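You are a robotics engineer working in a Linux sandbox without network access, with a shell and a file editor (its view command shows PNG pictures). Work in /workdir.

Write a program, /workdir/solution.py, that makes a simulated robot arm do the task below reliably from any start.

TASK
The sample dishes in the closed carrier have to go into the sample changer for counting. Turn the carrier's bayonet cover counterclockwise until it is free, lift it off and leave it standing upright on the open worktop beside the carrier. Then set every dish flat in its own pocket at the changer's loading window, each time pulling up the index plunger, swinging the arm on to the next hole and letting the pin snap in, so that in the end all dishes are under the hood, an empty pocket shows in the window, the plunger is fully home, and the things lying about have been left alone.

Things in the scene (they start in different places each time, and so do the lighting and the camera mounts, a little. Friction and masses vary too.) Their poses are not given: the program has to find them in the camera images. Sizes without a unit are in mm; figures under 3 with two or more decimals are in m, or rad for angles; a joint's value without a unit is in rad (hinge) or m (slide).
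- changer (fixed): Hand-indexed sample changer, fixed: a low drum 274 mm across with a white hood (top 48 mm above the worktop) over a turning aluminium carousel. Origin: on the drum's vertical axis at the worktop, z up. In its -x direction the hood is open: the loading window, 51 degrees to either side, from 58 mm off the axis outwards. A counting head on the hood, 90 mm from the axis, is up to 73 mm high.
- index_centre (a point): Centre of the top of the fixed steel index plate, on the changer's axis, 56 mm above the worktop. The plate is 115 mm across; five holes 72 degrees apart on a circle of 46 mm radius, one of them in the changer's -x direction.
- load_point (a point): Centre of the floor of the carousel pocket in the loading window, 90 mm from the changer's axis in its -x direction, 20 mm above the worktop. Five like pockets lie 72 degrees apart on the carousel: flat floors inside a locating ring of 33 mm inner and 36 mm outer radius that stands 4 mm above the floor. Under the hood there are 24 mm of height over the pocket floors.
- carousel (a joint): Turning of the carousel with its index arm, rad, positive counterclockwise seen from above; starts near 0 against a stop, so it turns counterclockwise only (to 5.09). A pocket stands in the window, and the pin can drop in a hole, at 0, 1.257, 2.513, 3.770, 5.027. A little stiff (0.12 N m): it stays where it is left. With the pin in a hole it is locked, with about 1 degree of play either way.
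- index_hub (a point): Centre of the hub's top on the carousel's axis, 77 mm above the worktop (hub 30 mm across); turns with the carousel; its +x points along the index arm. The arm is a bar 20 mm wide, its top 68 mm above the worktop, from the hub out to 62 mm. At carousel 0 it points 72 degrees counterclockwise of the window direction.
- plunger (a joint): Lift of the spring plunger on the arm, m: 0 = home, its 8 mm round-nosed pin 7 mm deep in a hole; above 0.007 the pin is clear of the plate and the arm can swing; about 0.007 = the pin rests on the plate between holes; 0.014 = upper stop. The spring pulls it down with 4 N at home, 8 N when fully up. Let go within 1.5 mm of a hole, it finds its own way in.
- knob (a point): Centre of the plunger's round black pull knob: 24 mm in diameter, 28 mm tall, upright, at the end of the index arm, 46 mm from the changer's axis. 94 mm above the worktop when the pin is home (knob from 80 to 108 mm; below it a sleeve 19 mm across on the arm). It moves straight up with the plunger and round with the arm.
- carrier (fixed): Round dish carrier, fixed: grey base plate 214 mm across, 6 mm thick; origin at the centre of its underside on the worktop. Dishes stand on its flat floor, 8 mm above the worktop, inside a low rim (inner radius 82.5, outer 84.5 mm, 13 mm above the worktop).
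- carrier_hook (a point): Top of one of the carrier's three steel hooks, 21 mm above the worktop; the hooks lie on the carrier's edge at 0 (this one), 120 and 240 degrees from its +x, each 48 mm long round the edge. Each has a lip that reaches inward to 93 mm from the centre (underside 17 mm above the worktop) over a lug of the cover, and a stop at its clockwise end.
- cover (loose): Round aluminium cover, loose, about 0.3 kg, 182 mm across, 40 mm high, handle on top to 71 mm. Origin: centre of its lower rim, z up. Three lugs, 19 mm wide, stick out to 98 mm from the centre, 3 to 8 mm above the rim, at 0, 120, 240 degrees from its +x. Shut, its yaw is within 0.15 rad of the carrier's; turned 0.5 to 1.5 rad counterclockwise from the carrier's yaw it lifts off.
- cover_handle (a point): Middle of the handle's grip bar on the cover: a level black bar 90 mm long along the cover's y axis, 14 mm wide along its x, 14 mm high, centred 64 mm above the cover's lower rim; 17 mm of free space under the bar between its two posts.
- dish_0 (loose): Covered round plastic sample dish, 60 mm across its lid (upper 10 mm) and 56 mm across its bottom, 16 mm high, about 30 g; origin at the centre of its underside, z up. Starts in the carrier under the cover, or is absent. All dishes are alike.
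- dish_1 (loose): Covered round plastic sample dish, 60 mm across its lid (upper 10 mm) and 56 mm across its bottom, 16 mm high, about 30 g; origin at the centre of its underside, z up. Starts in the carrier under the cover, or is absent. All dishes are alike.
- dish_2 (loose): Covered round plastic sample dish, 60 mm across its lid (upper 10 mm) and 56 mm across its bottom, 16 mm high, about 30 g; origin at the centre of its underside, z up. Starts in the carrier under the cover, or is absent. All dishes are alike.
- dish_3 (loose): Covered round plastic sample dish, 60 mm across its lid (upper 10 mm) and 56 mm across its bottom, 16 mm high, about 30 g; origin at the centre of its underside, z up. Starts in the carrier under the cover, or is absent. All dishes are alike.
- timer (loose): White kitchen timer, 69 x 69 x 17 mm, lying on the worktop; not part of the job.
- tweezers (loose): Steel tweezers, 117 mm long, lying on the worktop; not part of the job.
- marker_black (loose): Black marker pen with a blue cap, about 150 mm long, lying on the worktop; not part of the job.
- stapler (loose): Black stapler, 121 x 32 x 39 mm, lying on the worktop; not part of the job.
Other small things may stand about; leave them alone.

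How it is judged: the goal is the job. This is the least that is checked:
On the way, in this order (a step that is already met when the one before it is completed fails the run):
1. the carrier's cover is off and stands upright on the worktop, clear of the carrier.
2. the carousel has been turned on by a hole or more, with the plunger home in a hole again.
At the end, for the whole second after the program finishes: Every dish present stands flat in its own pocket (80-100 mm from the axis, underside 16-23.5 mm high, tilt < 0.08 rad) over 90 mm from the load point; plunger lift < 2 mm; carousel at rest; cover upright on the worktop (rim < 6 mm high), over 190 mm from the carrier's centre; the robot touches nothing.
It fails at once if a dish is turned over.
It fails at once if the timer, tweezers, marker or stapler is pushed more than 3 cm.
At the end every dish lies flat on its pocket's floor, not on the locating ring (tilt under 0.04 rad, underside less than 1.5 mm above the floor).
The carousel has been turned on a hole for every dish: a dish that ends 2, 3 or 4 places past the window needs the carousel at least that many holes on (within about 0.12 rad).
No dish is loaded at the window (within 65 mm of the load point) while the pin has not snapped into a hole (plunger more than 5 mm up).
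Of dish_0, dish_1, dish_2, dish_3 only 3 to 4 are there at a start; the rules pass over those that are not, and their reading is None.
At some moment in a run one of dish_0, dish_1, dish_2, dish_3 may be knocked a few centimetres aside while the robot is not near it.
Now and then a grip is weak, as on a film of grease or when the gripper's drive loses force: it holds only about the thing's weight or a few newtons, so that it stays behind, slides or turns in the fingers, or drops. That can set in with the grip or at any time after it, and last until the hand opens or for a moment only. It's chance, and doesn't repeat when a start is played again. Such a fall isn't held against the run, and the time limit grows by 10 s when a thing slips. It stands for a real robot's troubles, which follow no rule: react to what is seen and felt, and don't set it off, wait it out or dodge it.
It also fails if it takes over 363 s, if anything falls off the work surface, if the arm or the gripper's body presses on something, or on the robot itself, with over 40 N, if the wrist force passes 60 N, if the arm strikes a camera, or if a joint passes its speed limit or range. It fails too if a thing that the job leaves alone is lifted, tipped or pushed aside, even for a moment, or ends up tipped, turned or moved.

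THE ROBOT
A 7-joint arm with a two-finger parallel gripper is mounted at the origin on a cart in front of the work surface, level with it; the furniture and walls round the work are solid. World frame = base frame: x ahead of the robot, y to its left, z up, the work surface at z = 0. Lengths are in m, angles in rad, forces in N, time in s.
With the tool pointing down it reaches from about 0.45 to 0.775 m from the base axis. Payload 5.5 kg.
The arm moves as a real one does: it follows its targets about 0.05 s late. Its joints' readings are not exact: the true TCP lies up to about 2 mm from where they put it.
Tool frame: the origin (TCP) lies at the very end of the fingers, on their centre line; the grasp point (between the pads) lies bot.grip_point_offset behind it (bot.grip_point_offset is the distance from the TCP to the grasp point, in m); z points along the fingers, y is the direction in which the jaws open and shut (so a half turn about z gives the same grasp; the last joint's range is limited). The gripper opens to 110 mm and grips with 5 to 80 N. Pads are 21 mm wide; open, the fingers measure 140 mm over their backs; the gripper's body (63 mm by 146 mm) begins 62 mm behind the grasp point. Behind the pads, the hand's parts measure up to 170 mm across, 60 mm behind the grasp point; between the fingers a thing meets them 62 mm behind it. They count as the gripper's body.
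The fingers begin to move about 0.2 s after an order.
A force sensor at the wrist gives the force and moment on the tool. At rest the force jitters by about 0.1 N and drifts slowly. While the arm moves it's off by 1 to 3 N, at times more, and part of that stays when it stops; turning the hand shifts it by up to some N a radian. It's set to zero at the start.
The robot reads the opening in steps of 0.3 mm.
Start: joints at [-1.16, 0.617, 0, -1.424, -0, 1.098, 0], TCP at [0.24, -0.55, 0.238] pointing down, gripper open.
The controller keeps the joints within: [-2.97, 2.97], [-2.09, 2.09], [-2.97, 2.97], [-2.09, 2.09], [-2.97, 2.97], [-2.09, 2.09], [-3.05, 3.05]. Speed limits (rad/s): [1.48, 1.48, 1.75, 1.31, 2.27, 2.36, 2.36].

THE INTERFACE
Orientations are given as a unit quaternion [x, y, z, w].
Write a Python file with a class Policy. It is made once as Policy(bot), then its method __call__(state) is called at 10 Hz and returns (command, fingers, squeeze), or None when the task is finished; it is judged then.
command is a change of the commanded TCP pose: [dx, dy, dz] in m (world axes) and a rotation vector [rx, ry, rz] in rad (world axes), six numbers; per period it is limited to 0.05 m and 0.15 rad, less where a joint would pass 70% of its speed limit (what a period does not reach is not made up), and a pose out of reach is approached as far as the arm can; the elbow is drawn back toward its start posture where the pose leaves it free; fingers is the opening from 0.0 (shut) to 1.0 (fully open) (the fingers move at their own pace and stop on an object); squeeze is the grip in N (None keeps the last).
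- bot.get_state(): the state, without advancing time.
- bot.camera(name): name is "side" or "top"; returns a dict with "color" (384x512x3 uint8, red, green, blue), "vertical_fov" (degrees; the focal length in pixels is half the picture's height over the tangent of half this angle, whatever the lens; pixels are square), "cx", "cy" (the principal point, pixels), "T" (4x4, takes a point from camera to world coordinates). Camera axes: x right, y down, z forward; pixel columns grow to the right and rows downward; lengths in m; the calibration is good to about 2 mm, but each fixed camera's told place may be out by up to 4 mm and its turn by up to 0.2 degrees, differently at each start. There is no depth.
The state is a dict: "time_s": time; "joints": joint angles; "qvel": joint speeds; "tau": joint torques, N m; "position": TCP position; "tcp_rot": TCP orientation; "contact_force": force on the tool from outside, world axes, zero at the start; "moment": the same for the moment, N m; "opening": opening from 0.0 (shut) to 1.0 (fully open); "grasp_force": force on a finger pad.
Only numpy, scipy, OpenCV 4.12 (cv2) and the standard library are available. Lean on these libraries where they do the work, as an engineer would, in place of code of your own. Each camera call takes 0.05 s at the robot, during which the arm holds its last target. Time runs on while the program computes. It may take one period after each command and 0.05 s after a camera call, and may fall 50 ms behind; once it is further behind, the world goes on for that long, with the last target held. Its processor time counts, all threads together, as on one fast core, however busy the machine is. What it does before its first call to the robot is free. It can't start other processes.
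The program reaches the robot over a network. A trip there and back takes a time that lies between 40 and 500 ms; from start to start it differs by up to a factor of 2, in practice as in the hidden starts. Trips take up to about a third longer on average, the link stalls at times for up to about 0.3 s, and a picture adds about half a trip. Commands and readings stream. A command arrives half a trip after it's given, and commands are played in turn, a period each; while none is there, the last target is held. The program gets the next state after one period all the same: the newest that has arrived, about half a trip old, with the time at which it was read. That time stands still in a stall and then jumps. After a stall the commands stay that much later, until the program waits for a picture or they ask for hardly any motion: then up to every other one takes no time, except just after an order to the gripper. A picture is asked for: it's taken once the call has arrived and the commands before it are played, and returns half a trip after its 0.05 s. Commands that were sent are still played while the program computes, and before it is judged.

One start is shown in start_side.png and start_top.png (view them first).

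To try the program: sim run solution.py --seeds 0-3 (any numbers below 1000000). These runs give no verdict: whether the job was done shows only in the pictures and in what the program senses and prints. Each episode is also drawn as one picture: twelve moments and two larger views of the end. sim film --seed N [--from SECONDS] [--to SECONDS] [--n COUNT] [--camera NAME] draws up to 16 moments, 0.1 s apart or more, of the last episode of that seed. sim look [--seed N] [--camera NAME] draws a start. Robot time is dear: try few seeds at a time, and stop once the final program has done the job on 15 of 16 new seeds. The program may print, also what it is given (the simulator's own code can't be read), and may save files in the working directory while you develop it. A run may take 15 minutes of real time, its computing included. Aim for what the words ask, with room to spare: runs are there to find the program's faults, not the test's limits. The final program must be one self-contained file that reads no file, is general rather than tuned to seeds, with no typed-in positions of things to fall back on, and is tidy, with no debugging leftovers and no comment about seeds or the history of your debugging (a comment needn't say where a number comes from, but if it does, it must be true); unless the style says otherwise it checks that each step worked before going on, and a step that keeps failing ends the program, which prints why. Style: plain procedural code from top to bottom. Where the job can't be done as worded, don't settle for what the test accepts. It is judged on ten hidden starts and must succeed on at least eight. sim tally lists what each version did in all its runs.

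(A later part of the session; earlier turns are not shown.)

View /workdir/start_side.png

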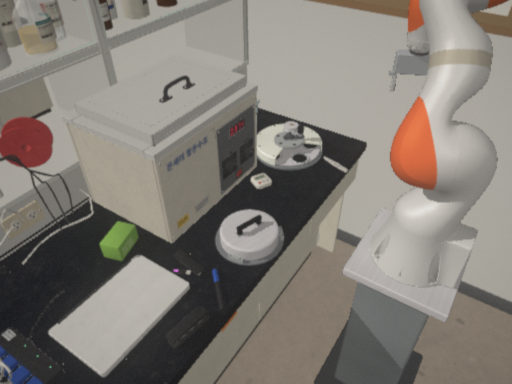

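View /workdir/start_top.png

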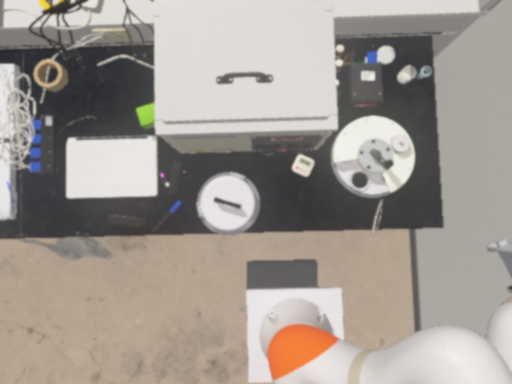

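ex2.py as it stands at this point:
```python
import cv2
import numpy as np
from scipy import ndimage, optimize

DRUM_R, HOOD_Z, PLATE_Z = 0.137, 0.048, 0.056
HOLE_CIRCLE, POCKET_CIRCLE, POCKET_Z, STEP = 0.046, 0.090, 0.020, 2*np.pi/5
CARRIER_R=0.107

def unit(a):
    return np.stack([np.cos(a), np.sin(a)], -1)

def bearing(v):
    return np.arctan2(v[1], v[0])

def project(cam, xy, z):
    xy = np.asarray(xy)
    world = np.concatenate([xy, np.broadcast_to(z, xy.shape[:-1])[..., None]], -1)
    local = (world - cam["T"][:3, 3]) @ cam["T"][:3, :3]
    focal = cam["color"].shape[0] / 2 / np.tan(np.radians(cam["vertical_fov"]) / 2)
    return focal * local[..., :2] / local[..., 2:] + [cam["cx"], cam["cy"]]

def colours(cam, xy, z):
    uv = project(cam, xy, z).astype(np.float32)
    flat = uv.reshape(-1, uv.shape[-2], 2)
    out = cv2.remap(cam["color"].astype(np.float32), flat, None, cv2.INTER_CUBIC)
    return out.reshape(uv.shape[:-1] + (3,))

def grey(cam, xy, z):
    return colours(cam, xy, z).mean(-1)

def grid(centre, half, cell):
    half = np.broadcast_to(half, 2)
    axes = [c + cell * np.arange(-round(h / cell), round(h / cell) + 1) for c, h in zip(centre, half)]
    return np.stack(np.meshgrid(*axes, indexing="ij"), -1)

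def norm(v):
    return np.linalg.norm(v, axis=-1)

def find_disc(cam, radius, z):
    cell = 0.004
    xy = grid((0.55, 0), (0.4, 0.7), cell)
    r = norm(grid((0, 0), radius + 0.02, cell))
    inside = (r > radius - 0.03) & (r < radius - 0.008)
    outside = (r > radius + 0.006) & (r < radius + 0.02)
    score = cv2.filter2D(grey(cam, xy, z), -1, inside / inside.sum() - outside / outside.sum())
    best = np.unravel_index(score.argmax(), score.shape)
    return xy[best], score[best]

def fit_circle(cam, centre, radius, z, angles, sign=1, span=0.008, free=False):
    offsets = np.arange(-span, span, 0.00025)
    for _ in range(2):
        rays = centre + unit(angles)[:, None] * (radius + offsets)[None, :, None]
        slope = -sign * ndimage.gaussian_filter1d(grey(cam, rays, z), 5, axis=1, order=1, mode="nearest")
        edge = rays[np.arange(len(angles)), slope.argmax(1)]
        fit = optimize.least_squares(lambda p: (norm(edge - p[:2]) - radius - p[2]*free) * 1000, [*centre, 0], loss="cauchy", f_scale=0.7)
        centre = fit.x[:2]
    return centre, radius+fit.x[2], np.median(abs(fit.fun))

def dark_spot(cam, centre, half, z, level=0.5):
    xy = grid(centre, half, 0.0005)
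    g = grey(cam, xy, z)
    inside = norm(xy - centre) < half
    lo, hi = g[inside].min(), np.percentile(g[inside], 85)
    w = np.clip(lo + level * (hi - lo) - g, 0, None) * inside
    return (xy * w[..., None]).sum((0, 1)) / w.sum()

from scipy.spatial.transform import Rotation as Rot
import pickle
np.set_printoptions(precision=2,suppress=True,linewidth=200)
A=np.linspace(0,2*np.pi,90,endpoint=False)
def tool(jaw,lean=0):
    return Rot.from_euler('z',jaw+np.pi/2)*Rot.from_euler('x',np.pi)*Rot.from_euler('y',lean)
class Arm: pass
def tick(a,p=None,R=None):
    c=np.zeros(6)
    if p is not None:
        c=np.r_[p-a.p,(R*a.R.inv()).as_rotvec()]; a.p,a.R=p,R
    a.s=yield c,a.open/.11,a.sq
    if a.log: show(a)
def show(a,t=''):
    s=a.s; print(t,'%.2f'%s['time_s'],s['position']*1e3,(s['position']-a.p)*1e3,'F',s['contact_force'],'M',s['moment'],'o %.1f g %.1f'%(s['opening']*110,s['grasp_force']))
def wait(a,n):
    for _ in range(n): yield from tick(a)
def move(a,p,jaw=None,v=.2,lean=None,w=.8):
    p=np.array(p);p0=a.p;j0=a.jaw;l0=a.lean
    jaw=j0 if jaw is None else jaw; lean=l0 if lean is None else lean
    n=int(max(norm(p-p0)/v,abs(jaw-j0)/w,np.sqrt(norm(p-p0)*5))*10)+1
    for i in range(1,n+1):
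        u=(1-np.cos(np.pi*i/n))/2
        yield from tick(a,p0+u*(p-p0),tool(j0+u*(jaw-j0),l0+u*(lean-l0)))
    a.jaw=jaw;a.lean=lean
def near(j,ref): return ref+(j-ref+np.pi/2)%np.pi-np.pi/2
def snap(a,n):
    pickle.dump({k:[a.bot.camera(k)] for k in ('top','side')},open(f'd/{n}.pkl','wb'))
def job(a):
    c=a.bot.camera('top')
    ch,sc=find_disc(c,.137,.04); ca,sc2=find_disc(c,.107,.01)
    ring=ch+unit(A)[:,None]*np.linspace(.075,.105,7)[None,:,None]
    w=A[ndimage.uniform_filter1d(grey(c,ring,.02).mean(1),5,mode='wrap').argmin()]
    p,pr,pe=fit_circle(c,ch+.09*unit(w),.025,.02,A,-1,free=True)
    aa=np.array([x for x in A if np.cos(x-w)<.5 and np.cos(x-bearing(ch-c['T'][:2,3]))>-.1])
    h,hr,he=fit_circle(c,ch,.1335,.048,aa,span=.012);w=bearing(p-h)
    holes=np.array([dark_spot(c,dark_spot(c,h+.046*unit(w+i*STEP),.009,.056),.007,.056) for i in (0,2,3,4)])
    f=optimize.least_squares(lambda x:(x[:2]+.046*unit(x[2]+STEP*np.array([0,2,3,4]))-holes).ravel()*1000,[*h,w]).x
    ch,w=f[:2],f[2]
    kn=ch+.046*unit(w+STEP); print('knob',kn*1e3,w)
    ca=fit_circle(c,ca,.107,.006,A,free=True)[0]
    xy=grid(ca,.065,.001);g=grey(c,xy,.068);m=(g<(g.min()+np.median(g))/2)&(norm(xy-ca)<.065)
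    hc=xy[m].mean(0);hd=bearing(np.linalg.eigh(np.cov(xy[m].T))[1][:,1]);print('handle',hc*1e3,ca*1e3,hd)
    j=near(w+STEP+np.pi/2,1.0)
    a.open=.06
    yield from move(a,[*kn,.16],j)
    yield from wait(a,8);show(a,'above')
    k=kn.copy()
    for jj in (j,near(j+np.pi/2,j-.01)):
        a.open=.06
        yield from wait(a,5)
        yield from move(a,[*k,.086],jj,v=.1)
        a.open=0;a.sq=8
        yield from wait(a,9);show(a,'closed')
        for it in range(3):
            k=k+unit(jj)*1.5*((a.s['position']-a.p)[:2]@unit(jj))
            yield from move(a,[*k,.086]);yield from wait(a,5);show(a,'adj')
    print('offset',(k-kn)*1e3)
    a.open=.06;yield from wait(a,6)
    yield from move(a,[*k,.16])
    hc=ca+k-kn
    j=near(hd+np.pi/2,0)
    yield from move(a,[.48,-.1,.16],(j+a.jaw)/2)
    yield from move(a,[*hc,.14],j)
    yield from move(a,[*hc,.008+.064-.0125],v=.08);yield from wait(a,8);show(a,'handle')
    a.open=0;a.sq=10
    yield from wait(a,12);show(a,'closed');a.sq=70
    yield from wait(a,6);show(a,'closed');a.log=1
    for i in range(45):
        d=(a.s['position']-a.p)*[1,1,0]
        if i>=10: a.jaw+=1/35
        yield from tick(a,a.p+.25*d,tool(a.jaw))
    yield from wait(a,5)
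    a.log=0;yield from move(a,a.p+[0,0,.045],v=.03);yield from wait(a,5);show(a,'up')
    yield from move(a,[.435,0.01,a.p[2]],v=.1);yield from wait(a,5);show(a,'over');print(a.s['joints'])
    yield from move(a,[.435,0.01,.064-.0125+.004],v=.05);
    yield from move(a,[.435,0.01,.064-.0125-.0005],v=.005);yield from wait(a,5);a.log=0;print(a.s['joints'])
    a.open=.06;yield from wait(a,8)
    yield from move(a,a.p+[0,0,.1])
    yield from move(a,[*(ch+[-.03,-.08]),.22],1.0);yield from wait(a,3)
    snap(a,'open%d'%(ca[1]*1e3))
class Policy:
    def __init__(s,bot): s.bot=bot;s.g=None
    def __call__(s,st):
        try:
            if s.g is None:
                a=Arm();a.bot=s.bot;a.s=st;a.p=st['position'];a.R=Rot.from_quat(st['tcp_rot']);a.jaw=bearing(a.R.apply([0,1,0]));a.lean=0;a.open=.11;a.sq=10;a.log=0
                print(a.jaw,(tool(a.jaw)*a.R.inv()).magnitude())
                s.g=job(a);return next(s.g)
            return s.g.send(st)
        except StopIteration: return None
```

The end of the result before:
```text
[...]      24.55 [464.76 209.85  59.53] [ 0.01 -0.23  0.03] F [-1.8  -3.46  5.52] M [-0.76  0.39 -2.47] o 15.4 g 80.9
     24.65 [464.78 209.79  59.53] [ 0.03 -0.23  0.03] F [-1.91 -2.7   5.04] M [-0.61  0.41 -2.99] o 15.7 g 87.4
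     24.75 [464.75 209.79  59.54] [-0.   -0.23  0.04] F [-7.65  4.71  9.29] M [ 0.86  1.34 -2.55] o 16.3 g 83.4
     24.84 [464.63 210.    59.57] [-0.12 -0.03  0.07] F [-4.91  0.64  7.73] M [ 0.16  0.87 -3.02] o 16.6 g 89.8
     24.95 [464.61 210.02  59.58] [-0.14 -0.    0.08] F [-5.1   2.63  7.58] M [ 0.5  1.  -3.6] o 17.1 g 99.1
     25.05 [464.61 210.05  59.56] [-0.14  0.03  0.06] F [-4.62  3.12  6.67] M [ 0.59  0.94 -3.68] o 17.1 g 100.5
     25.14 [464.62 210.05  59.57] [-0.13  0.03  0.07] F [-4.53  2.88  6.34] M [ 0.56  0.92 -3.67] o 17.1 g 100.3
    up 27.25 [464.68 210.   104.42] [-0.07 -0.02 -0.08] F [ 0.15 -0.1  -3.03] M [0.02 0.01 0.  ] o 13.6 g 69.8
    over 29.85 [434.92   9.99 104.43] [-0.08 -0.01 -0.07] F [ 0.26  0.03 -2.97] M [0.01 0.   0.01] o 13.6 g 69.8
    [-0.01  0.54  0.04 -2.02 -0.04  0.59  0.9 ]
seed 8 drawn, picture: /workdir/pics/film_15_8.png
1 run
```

```bash
cd /workdir; python3 - <<'E'
s=open('ex2.py').read()
a=s.index("    for i in range(45):"); b=s.index("    a.open=.06;yield from wait(a,8)\n    yield from move(a,a.p+[0,0,.1])")
s=s[:a]+'''    a.log=0
    for it in range(2):
        yield from move(a,a.p+1.5*(a.s['position']-a.p)*[1,1,0]);yield from wait(a,5);show(a,'centre')
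    yield from move(a,a.p+[0,0,.0015]);yield from wait(a,5);show(a,'raised')
    for ax in (0,1):
        p0=a.p.copy();lim=[]
        for sg in (1,-1):
            for i in range(1,8):
                yield from move(a,p0+np.eye(3)[ax]*sg*.0008*i);yield from wait(a,4)
                if norm((a.s['position']-a.p)[:2])>.0003:break
            show(a,'lim');lim.append(a.s['position'][ax])
        p0[ax]=np.mean(lim)
        yield from move(a,p0);yield from wait(a,4);show(a,'mid')
    for i in range(35):
        if abs(a.s['moment'][2])>1: break
        a.jaw+=1/35
        yield from tick(a,a.p,tool(a.jaw))
        show(a,'%.3f %.3f'%(a.jaw-j,bearing(Rot.from_quat(a.s['tcp_rot']).apply([0,1,0]))-j))
    else:
        yield from wait(a,5)
        yield from move(a,a.p+[0,0,.045],v=.03);yield from wait(a,5);show(a,'up')
        yield from move(a,[.425,0.0,a.p[2]],v=.1)
        yield from move(a,[.425,0.0,.055],v=.05);yield from wait(a,5);show(a,'down');print(a.s['joints'])
'''+s[b:]
s=s.replace("j=near(w+STEP","j=near(w+STEP")
open('ex3.py','w').write(s)
E
sim run ex3.py --seeds 0
```

```text
seed 0: ran (34.7 s)
  peaks (forces smoothed over 0.04 s; joint_speed as a share of its limit): {'wrist_N': 33.27, 'joint_speed': 0.49}
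  printed:
    0.41078535457389387 0.0016221119618344204
    knob [ 541.83 -323.74] 2.3045704674691487
    handle [467.53 242.09] [467.73 244.54] 2.1209041358075114
    above 3.03 [ 541.82 -323.74  159.99] [-0.01  0.   -0.01] F [-1.35 -1.11 -0.21] M [-0.03  0.04 -0.02] o 60.0 g 0.0
    closed 5.23 [ 541.5  -323.3    85.89] [-0.33  0.44 -0.11] F [-6.05  4.73  3.38] M [1.07 0.96 0.02] o 23.7 g 8.0
    adj 5.83 [ 541.33 -323.     85.92] [-0.16  0.01 -0.08] F [-2.86 -1.04 -0.78] M [-0.05  0.34 -0.01] o 23.7 g 8.0
    adj 6.43 [ 541.31 -322.97   85.93] [-0.15 -0.07 -0.07] F [-2.48 -1.96 -1.45] M [-0.2   0.26  0.  ] o 23.7 g 8.0
    adj 7.03 [ 541.3  -322.97   85.92] [-0.15 -0.07 -0.08] F [-2.38 -2.23 -1.78] M [-0.24  0.26 -0.02] o 23.7 g 8.0
    closed 10.43 [ 541.1  -323.05   86.  ] [-0.36 -0.15  0.  ] F [-5.02 -1.17  3.37] M [-0.21  0.95  0.01] o 23.7 g 8.0
    adj 11.03 [ 540.94 -323.09   86.06] [0.01 0.05 0.06] F [-0.65  0.9   2.45] M [0.2  0.06 0.01] o 23.7 g 8.0
    adj 11.63 [ 540.97 -323.06   86.07] [0.01 0.06 0.07] F [-1.04  1.17  3.32] M [0.27 0.12 0.02] o 23.7 g 8.0
    adj 12.23 [ 541.01 -323.05   86.09] [-0.01  0.05  0.09] F [-1.24  1.56  3.87] M [0.3  0.19 0.02] o 23.7 g 8.0
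    offset [-0.82  0.64]
    handle 18.43 [466.9  245.19  59.49] [-0.01  0.   -0.01] F [-0.15  0.05  0.17] M [0.01 0.   0.  ] o 60.0 g 0.0
    closed 19.63 [465.57 244.49  59.35] [-1.34 -0.7  -0.15] F [-17.71  -8.85  16.78] M [-1.79  3.47 -0.04] o 15.1 g 10.0
    closed 20.23 [465.26 244.36  59.33] [-1.66 -0.82 -0.17] F [-22.06 -10.78  20.86] M [-2.15  4.31 -0.16] o 13.6 g 70.0
    centre 20.93 [464.39 243.93  59.49] [-0.04 -0.02 -0.01] F [0.1  0.11 0.14] M [-0.11  0.19 -0.01] o 13.6 g 70.0
    centre 21.53 [464.36 243.92  59.5 ] [-0.01  0.    0.  ] F [0.37 0.45 0.6 ] M [-0.08  0.11 -0.01] o 13.6 g 70.0
    raised 22.13 [464.23 243.87  60.91] [-0.14 -0.05 -0.09] F [-0.72 -0.13 -2.48] M [-0.06  0.14 -0.01] o 13.6 g 70.0
    lim 22.62 [464.73 243.75  60.82] [-0.44 -0.18 -0.18] F [-3.55 -1.33 -1.95] M [-0.29  0.82 -0.03] o 13.6 g 70.0
    lim 23.63 [463.19 243.75  61.06] [ 0.42 -0.17  0.06] F [ 4.97 -2.77 -1.83] M [-0.62 -1.18 -0.14] o 13.6 g 70.0
    mid 24.13 [463.97 243.83  60.93] [ 0.01 -0.09 -0.07] F [ 0.94 -0.82 -2.49] M [-0.2  -0.23 -0.01] o 13.6 g 70.0
    lim 25.13 [463.97 244.96  60.9 ] [ 0.01 -0.56 -0.1 ] F [ 1.49 -6.96 -1.28] M [-1.65 -0.39 -0.13] o 13.6 g 70.0
    lim 26.23 [463.99 242.64  61.01] [0.03 0.32 0.01] F [-0.02  4.2  -2.01] M [ 1.   -0.01 -0.08] o 13.6 g 70.0
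    mid 26.73 [463.95 243.77  60.95] [-0.01 -0.03 -0.05] F [ 0.49 -0.47 -2.5 ] M [-0.12 -0.15 -0.  ] o 13.6 g 70.0
    0.029 -0.000 26.83 [463.93 243.76  60.94] [-0.03 -0.04 -0.06] F [ 0.39 -0.36 -2.45] M [-0.1  -0.14 -0.01] o 13.6 g 70.0
    0.057 -0.000 26.92 [463.94 243.75  60.94] [-0.01 -0.05 -0.06] F [ 0.41 -0.41 -2.68] M [-0.1  -0.14 -0.01] o 13.6 g 70.0
    0.086 -0.000 26.92 [463.94 243.75  60.94] [-0.01 -0.05 -0.06] F [ 0.41 -0.41 -2.68] M [-0.1  -0.14 -0.01] o 13.6 g 70.0
    0.114 0.026 27.13 [463.99 243.66  60.94] [ 0.03 -0.14 -0.06] F [ 1.22 -1.62 -2.48] M [-0.39 -0.31 -0.17] o 13.6 g 70.0
    0.143 0.028 27.23 [464.   243.65  60.94] [ 0.04 -0.15 -0.06] F [ 1.02 -1.35 -2.57] M [-0.36 -0.31 -0.21] o 13.6 g 70.0
    0.171 0.046 27.33 [464.02 243.65  60.95] [ 0.06 -0.15 -0.05] F [ 1.45 -1.2  -2.83] M [-0.37 -0.36 -0.6 ] o 13.6 g 70.2
    0.200 0.074 27.43 [464.05 243.62  60.96] [ 0.09 -0.18 -0.04] F [ 1.44 -1.46 -2.3 ] M [-0.35 -0.39 -1.2 ] o 13.6 g 70.8
seed 0 drawn, picture: /workdir/pics/film_16_0.png
1 run
```

```bash
cd /workdir; python3 - <<'E'
s=open('ex3.py').read()
a=s.index("    yield from move(a,[*kn,.16],j)"); b=s.index("    hc=ca+k-kn")
s=s[:a]+"    k=kn+[-.0035,-.0007]\n"+s[b:]
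a=s.index("    for ax in (0,1):"); b=s.index("    else:\n        yield from wait(a,5)\n        yield from move(a,a.p+[0,0,.045]")
s=s[:a]+'''    for i in range(65):
        a.jaw+=.02
        yield from tick(a,a.p+.2*(a.s['position']-a.p)*[1,1,0],tool(a.jaw))
        show(a,'%.3f'%(bearing(Rot.from_quat(a.s['tcp_rot']).apply([0,1,0]))-j))
'''+s[b:]
s=s.replace("a.sq=70","a.sq=80").replace("[.425,0.0,.055]","[.425,0.0,.0555]").replace("yield from move(a,[.48,-.1,.16],","yield from move(a,[.48,-.1,.2],")
open('ex4.py','w').write(s)
E
sim run ex4.py --seeds 0
```

```text
seed 0: ran (29.58 s)
  peaks (forces smoothed over 0.04 s; joint_speed as a share of its limit): {'wrist_N': 20.81, 'joint_speed': 0.56}
  printed:
    0.41078535457389387 0.0016221119618344204
    knob [ 541.83 -323.74] 2.3045704674691487
    handle [467.53 242.09] [467.73 244.54] 2.1209041358075114
    handle 6.53 [464.24 243.85  59.5 ] [ 0.01  0.   -0.  ] F [-0.15  0.08  0.15] M [ 0.01  0.01 -0.  ] o 60.0 g 0.0
    closed 7.73 [464.24 243.84  59.49] [ 0.01 -0.   -0.01] F [ 0.01  0.09 -0.4 ] M [ 0.02 -0.05 -0.01] o 13.9 g 10.0
    closed 8.33 [464.23 243.83  59.48] [ 0.   -0.01 -0.02] F [ 0.2  -0.19 -0.97] M [ 0.01 -0.08 -0.01] o 13.6 g 80.0
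    centre 8.93 [464.23 243.83  59.47] [-0.01  0.   -0.03] F [-0.06  0.19 -1.24] M [ 0.05 -0.07 -0.02] o 13.6 g 80.0
    centre 9.53 [464.21 243.82  59.47] [-0.01 -0.01 -0.03] F [ 0.16 -0.03 -1.25] M [ 0.03 -0.07 -0.01] o 13.6 g 80.0
    raised 10.13 [464.16 243.8   60.93] [-0.07 -0.03 -0.07] F [-0.11 -0.09 -2.44] M [ 0.01  0.01 -0.  ] o 13.6 g 80.0
    -0.000 10.23 [464.16 243.8   60.93] [-0.05 -0.03 -0.07] F [-0.2   0.02 -2.43] M [0.01 0.01 0.01] o 13.6 g 80.0
    0.000 10.33 [464.15 243.81  60.93] [-0.05 -0.01 -0.07] F [-0.17  0.07 -2.44] M [0.01 0.02 0.  ] o 13.6 g 80.0
    0.009 10.43 [464.16 243.8   60.93] [-0.03 -0.01 -0.07] F [ 0.55  0.16 -2.4 ] M [ 0.03 -0.14 -0.04] o 13.6 g 80.0
    0.029 10.53 [464.26 243.84  60.97] [ 0.08  0.03 -0.03] F [ 1.02  0.52 -2.38] M [ 0.14 -0.28 -0.23] o 13.6 g 80.0
    0.050 10.63 [464.28 243.84  60.98] [ 0.08  0.02 -0.02] F [ 1.4   0.46 -2.31] M [ 0.21 -0.31 -0.69] o 13.6 g 80.3
    0.070 10.73 [464.3  243.84  60.98] [ 0.08  0.01 -0.02] F [ 1.22  0.94 -2.49] M [ 0.27 -0.32 -1.14] o 13.6 g 80.7
    0.088 10.82 [464.32 243.83  60.99] [ 0.09 -0.   -0.01] F [ 0.91  0.91 -2.62] M [ 0.31 -0.29 -1.49] o 13.6 g 81.3
    0.109 10.93 [464.34 243.83  60.98] [ 0.09  0.01 -0.02] F [ 1.    1.23 -2.73] M [ 0.36 -0.27 -1.86] o 13.6 g 82.3
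    0.129 11.03 [464.35 243.84  60.99] [ 0.08  0.01 -0.01] F [ 0.8   1.48 -2.37] M [ 0.41 -0.24 -2.13] o 13.6 g 83.4
    0.149 11.13 [464.37 243.84  60.99] [ 0.09  0.01 -0.01] F [ 0.49  1.61 -2.47] M [ 0.44 -0.21 -2.38] o 13.9 g 84.8
    0.169 11.23 [464.46 243.74  61.  ] [ 0.16 -0.09 -0.  ] F [ 1.28  1.08 -1.95] M [ 0.13 -0.36 -2.18] o 13.9 g 84.5
    0.188 11.33 [464.47 243.73  61.  ] [ 0.14 -0.08 -0.  ] F [ 0.87  0.49 -1.83] M [ 0.11 -0.34 -2.55] o 14.2 g 87.2
    0.207 11.43 [464.46 243.72  60.98] [ 0.1  -0.08 -0.02] F [ 1.34 -0.02 -2.77] M [ 0.09 -0.35 -2.68] o 14.5 g 88.6
    0.228 11.53 [464.41 243.81  60.99] [ 0.03  0.03 -0.01] F [-0.41  1.29 -1.19] M [ 0.42 -0.05 -2.38] o 14.5 g 87.0
    0.248 11.63 [464.41 243.81  60.99] [ 0.02  0.02 -0.01] F [-0.96  1.76 -0.35] M [ 0.55  0.06 -2.74] o 14.8 g 90.5
    0.268 11.73 [464.43 243.83  60.97] [ 0.04  0.04 -0.03] F [ 0.02  2.68 -2.43] M [ 0.71 -0.   -2.92] o 15.1 g 92.7
    0.288 11.83 [464.47 243.85  60.98] [ 0.07  0.05 -0.02] F [-0.47  3.16 -2.76] M [ 0.79 -0.04 -2.94] o 15.1 g 93.1
    0.309 11.93 [464.5  243.91  60.99] [ 0.08  0.1  -0.01] F [ 0.13  2.61 -1.98] M [0.82 0.14 0.07] o 13.6 g 76.2
    0.331 12.03 [464.35 244.09  60.98] [-0.08  0.26 -0.02] F [-0.98  3.26 -2.81] M [ 0.89  0.1  -0.01] o 13.6 g 79.7
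    0.351 12.13 [464.34 244.    60.96] [-0.07  0.12 -0.04] F [-0.75  2.17 -2.75] M [ 0.56  0.07 -0.  ] o 13.6 g 79.7
    0.371 12.23 [464.36 243.91  60.95] [-0.04 -0.   -0.05] F [-0.69  1.   -2.31] M [0.22 0.05 0.  ] o 13.6 g 79.7
    0.389 12.32 [464.35 243.84  60.93] [-0.04 -0.07 -0.07] F [-0.71  0.22 -2.43] M [ 0.01  0.03 -0.  ] o 13.6 g 79.7
    0.411 12.43 [464.33 243.86  60.92] [-0.05 -0.03 -0.08] F [-0.89  0.19 -2.34] M [ 0.01  0.02 -0.01] o 13.6 g 79.7
    0.431 12.53 [464.31 243.88  60.93] [-0.06 -0.   -0.07] F [-0.68  0.59 -2.18] M [ 0.    0.02 -0.  ] o 13.6 g 79.7
    0.451 12.63 [464.32 243.87  60.93] [-0.04 -0.01 -0.07] F [-0.93  0.2  -2.14] M [ 0.01  0.03 -0.  ] o 13.6 g 79.7
    0.471 12.73 [464.3  243.86  60.93] [-0.05 -0.02 -0.07] F [-0.91 -0.16 -2.4 ] M [ 0.01  0.03 -0.01] o 13.6 g 79.7
    0.489 12.82 [464.29 243.85  60.92] [-0.06 -0.03 -0.08] F [-0.7   0.   -2.55] M [ 0.02  0.03 -0.01] o 13.6 g 79.7
    0.511 12.93 [464.29 243.96  60.95] [-0.04  0.09 -0.05] F [-0.97  1.84 -2.46] M [ 0.48  0.08 -0.07] o 13.6 g 79.7
    0.531 13.03 [464.32 244.1   60.98] [-0.01  0.21 -0.02] F [-1.01  3.38 -2.23] M [ 0.87  0.11 -0.11] o 13.6 g 79.7
    0.551 13.13 [464.32 244.22  60.99] [-0.01  0.28 -0.01] F [-0.95  4.83 -2.1 ] M [ 1.2   0.05 -0.17] o 13.6 g 79.7
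    0.571 13.23 [464.41 244.31  61.02] [0.09 0.32 0.02] F [-0.25  5.42 -2.64] M [ 1.33 -0.08 -0.4 ] o 13.6 g 79.8
    0.590 13.33 [464.42 244.32  61.02] [0.08 0.27 0.02] F [-0.34  5.37 -2.46] M [ 1.33 -0.09 -0.8 ] o 13.6 g 80.1
    0.610 13.43 [464.43 244.36  61.03] [0.08 0.25 0.03] F [-0.6   5.48 -2.1 ] M [ 1.3  -0.1  -1.19] o 13.6 g 80.6
    0.630 13.53 [464.44 244.38  61.03] [0.07 0.22 0.03] F [-0.47  5.52 -2.68] M [ 1.25 -0.08 -1.54] o 13.6 g 81.4
    0.649 13.63 [464.47 244.41  61.03] [0.09 0.2  0.03] F [-0.67  4.85 -2.46] M [ 1.19 -0.05 -1.84] o 13.9 g 82.5
    0.669 13.73 [464.47 244.42  61.02] [0.07 0.18 0.02] F [-0.64  4.79 -2.26] M [ 1.15 -0.04 -2.1 ] o 13.9 g 83.9
    0.689 13.83 [464.49 244.43  61.01] [0.07 0.15 0.01] F [-0.97  4.22 -2.44] M [ 1.11 -0.04 -2.33] o 13.9 g 85.4
    0.707 13.93 [464.48 244.45  61.  ] [ 0.06  0.14 -0.  ] F [-0.83  3.85 -2.29] M [ 1.05 -0.02 -2.53] o 14.2 g 87.0
    0.728 14.03 [464.51 244.46  61.  ] [ 0.07  0.13 -0.  ] F [-1.1   4.49 -2.32] M [ 1.06  0.02 -2.73] o 14.2 g 88.7
    0.749 14.13 [464.63 244.45  61.03] [0.18 0.09 0.03] F [ 0.41  3.31 -2.34] M [ 0.74 -0.28 -2.47] o 14.5 g 87.6
    0.768 14.23 [464.65 244.44  61.03] [0.16 0.06 0.03] F [ 0.32  2.97 -2.22] M [ 0.7  -0.3  -2.84] o 14.8 g 91.3
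    0.788 14.33 [464.66 244.43  61.01] [0.14 0.03 0.01] F [ 0.59  2.77 -2.36] M [ 0.65 -0.32 -2.94] o 14.8 g 92.8
    0.808 14.43 [464.69 244.45  61.02] [0.14 0.05 0.02] F [ 0.37  2.64 -2.96] M [ 0.66 -0.28 -2.87] o 14.8 g 92.0
    0.829 14.53 [464.66 244.52  61.01] [0.08 0.11 0.01] F [-0.24  2.97 -2.35] M [ 0.68 -0.06  0.45] o 13.3 g 79.5
    0.851 14.63 [464.52 244.67  60.98] [-0.07  0.24 -0.02] F [-1.27  2.82 -2.69] M [ 0.82  0.1  -0.02] o 13.6 g 79.8
    0.871 14.73 [464.51 244.61  60.97] [-0.07  0.13 -0.03] F [-1.33  1.65 -2.33] M [ 0.5   0.08 -0.01] o 13.6 g 79.8
    0.891 14.83 [464.52 244.49  60.95] [-0.04 -0.01 -0.05] F [-1.55  0.4  -2.7 ] M [ 0.17  0.06 -0.01] o 13.6 g 79.8
    0.911 14.93 [464.51 244.43  60.93] [-0.04 -0.07 -0.07] F [-1.12 -0.52 -2.67] M [-0.01  0.04 -0.01] o 13.6 g 79.8
    0.931 15.03 [464.5  244.47  60.93] [-0.05 -0.02 -0.07] F [-1.18 -0.53 -2.49] M [ 0.    0.04 -0.01] o 13.6 g 79.8
    0.949 15.12 [464.48 244.47  60.92] [-0.05 -0.01 -0.08] F [-1.41 -0.22 -2.4 ] M [ 0.01  0.05 -0.01] o 13.6 g 79.8
    0.971 15.23 [464.48 244.47  60.93] [-0.04 -0.01 -0.07] F [-0.95 -0.5  -2.66] M [-0.    0.04 -0.  ] o 13.6 g 79.8
    0.991 15.33 [464.48 244.46  60.93] [-0.04 -0.02 -0.07] F [-1.35 -0.27 -2.77] M [-0.    0.04 -0.01] o 13.6 g 79.8
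    1.011 15.43 [464.47 244.46  60.93] [-0.04 -0.02 -0.07] F [-1.1  -0.46 -2.53] M [-0.    0.04 -0.01] o 13.6 g 79.8
    1.031 15.53 [464.46 244.52  60.94] [-0.04  0.05 -0.06] F [-1.51  1.   -2.6 ] M [ 0.39  0.08 -0.07] o 13.6 g 79.8
    1.049 15.62 [464.48 244.64  60.96] [-0.02  0.16 -0.04] F [-0.88  2.76 -2.38] M [ 0.74  0.11 -0.11] o 13.6 g 79.8
    1.071 15.73 [464.47 244.79  60.98] [-0.02  0.27 -0.02] F [-1.15  4.32 -2.26] M [ 1.12  0.13 -0.15] o 13.6 g 79.8
    1.091 15.83 [464.54 244.88  61.02] [0.05 0.31 0.02] F [-0.85  4.92 -2.38] M [ 1.25  0.01 -0.36] o 13.6 g 79.9
    1.110 15.93 [464.55 244.91  61.02] [0.06 0.27 0.02] F [-0.92  4.89 -2.52] M [ 1.27  0.01 -0.77] o 13.6 g 80.1
    1.128 16.02 [464.56 244.92  61.02] [0.05 0.23 0.02] F [-0.97  4.31 -2.35] M [ 1.23  0.02 -1.15] o 13.6 g 80.6
    1.150 16.13 [464.57 244.93  61.02] [0.05 0.2  0.02] F [-1.15  4.31 -2.55] M [ 1.15  0.04 -1.53] o 13.6 g 81.4
    1.169 16.23 [464.56 244.95  61.01] [0.04 0.18 0.01] F [-1.24  4.05 -2.58] M [ 1.09  0.05 -1.84] o 13.6 g 82.5
    1.189 16.33 [464.58 244.96  61.  ] [0.04 0.15 0.  ] F [-1.32  3.84 -2.35] M [ 1.05  0.07 -2.12] o 13.9 g 83.8
    1.202 16.40 [464.59 244.97  61.  ] [0.05 0.14 0.  ] F [-1.8   3.54 -2.42] M [ 1.03  0.07 -2.27] o 13.9 g 84.9
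    1.229 16.53 [464.59 244.99  60.99] [ 0.04  0.12 -0.01] F [-1.65  3.9  -2.25] M [ 1.    0.08 -2.55] o 14.2 g 86.9
    1.240 16.63 [464.61 245.01  61.  ] [ 0.05  0.11 -0.  ] F [-1.41  3.71 -2.57] M [ 1.    0.09 -2.63] o 14.2 g 87.6
    up 19.23 [464.48 244.87 105.92] [-0.08 -0.02 -0.08] F [-1.26 -0.59 -2.42] M [-0.01  0.04  0.  ] o 13.6 g 78.8
    down 23.33 [424.93   0.01  55.45] [-0.07  0.01 -0.05] F [-1.35 -0.64 -2.41] M [-0.02  0.04 -0.  ] o 13.6 g 78.8
    [-0.02  0.63  0.02 -2.05 -0.03  0.46 -0.26]
seed 0 drawn, picture: /workdir/pics/film_17_0.png
1 run
```

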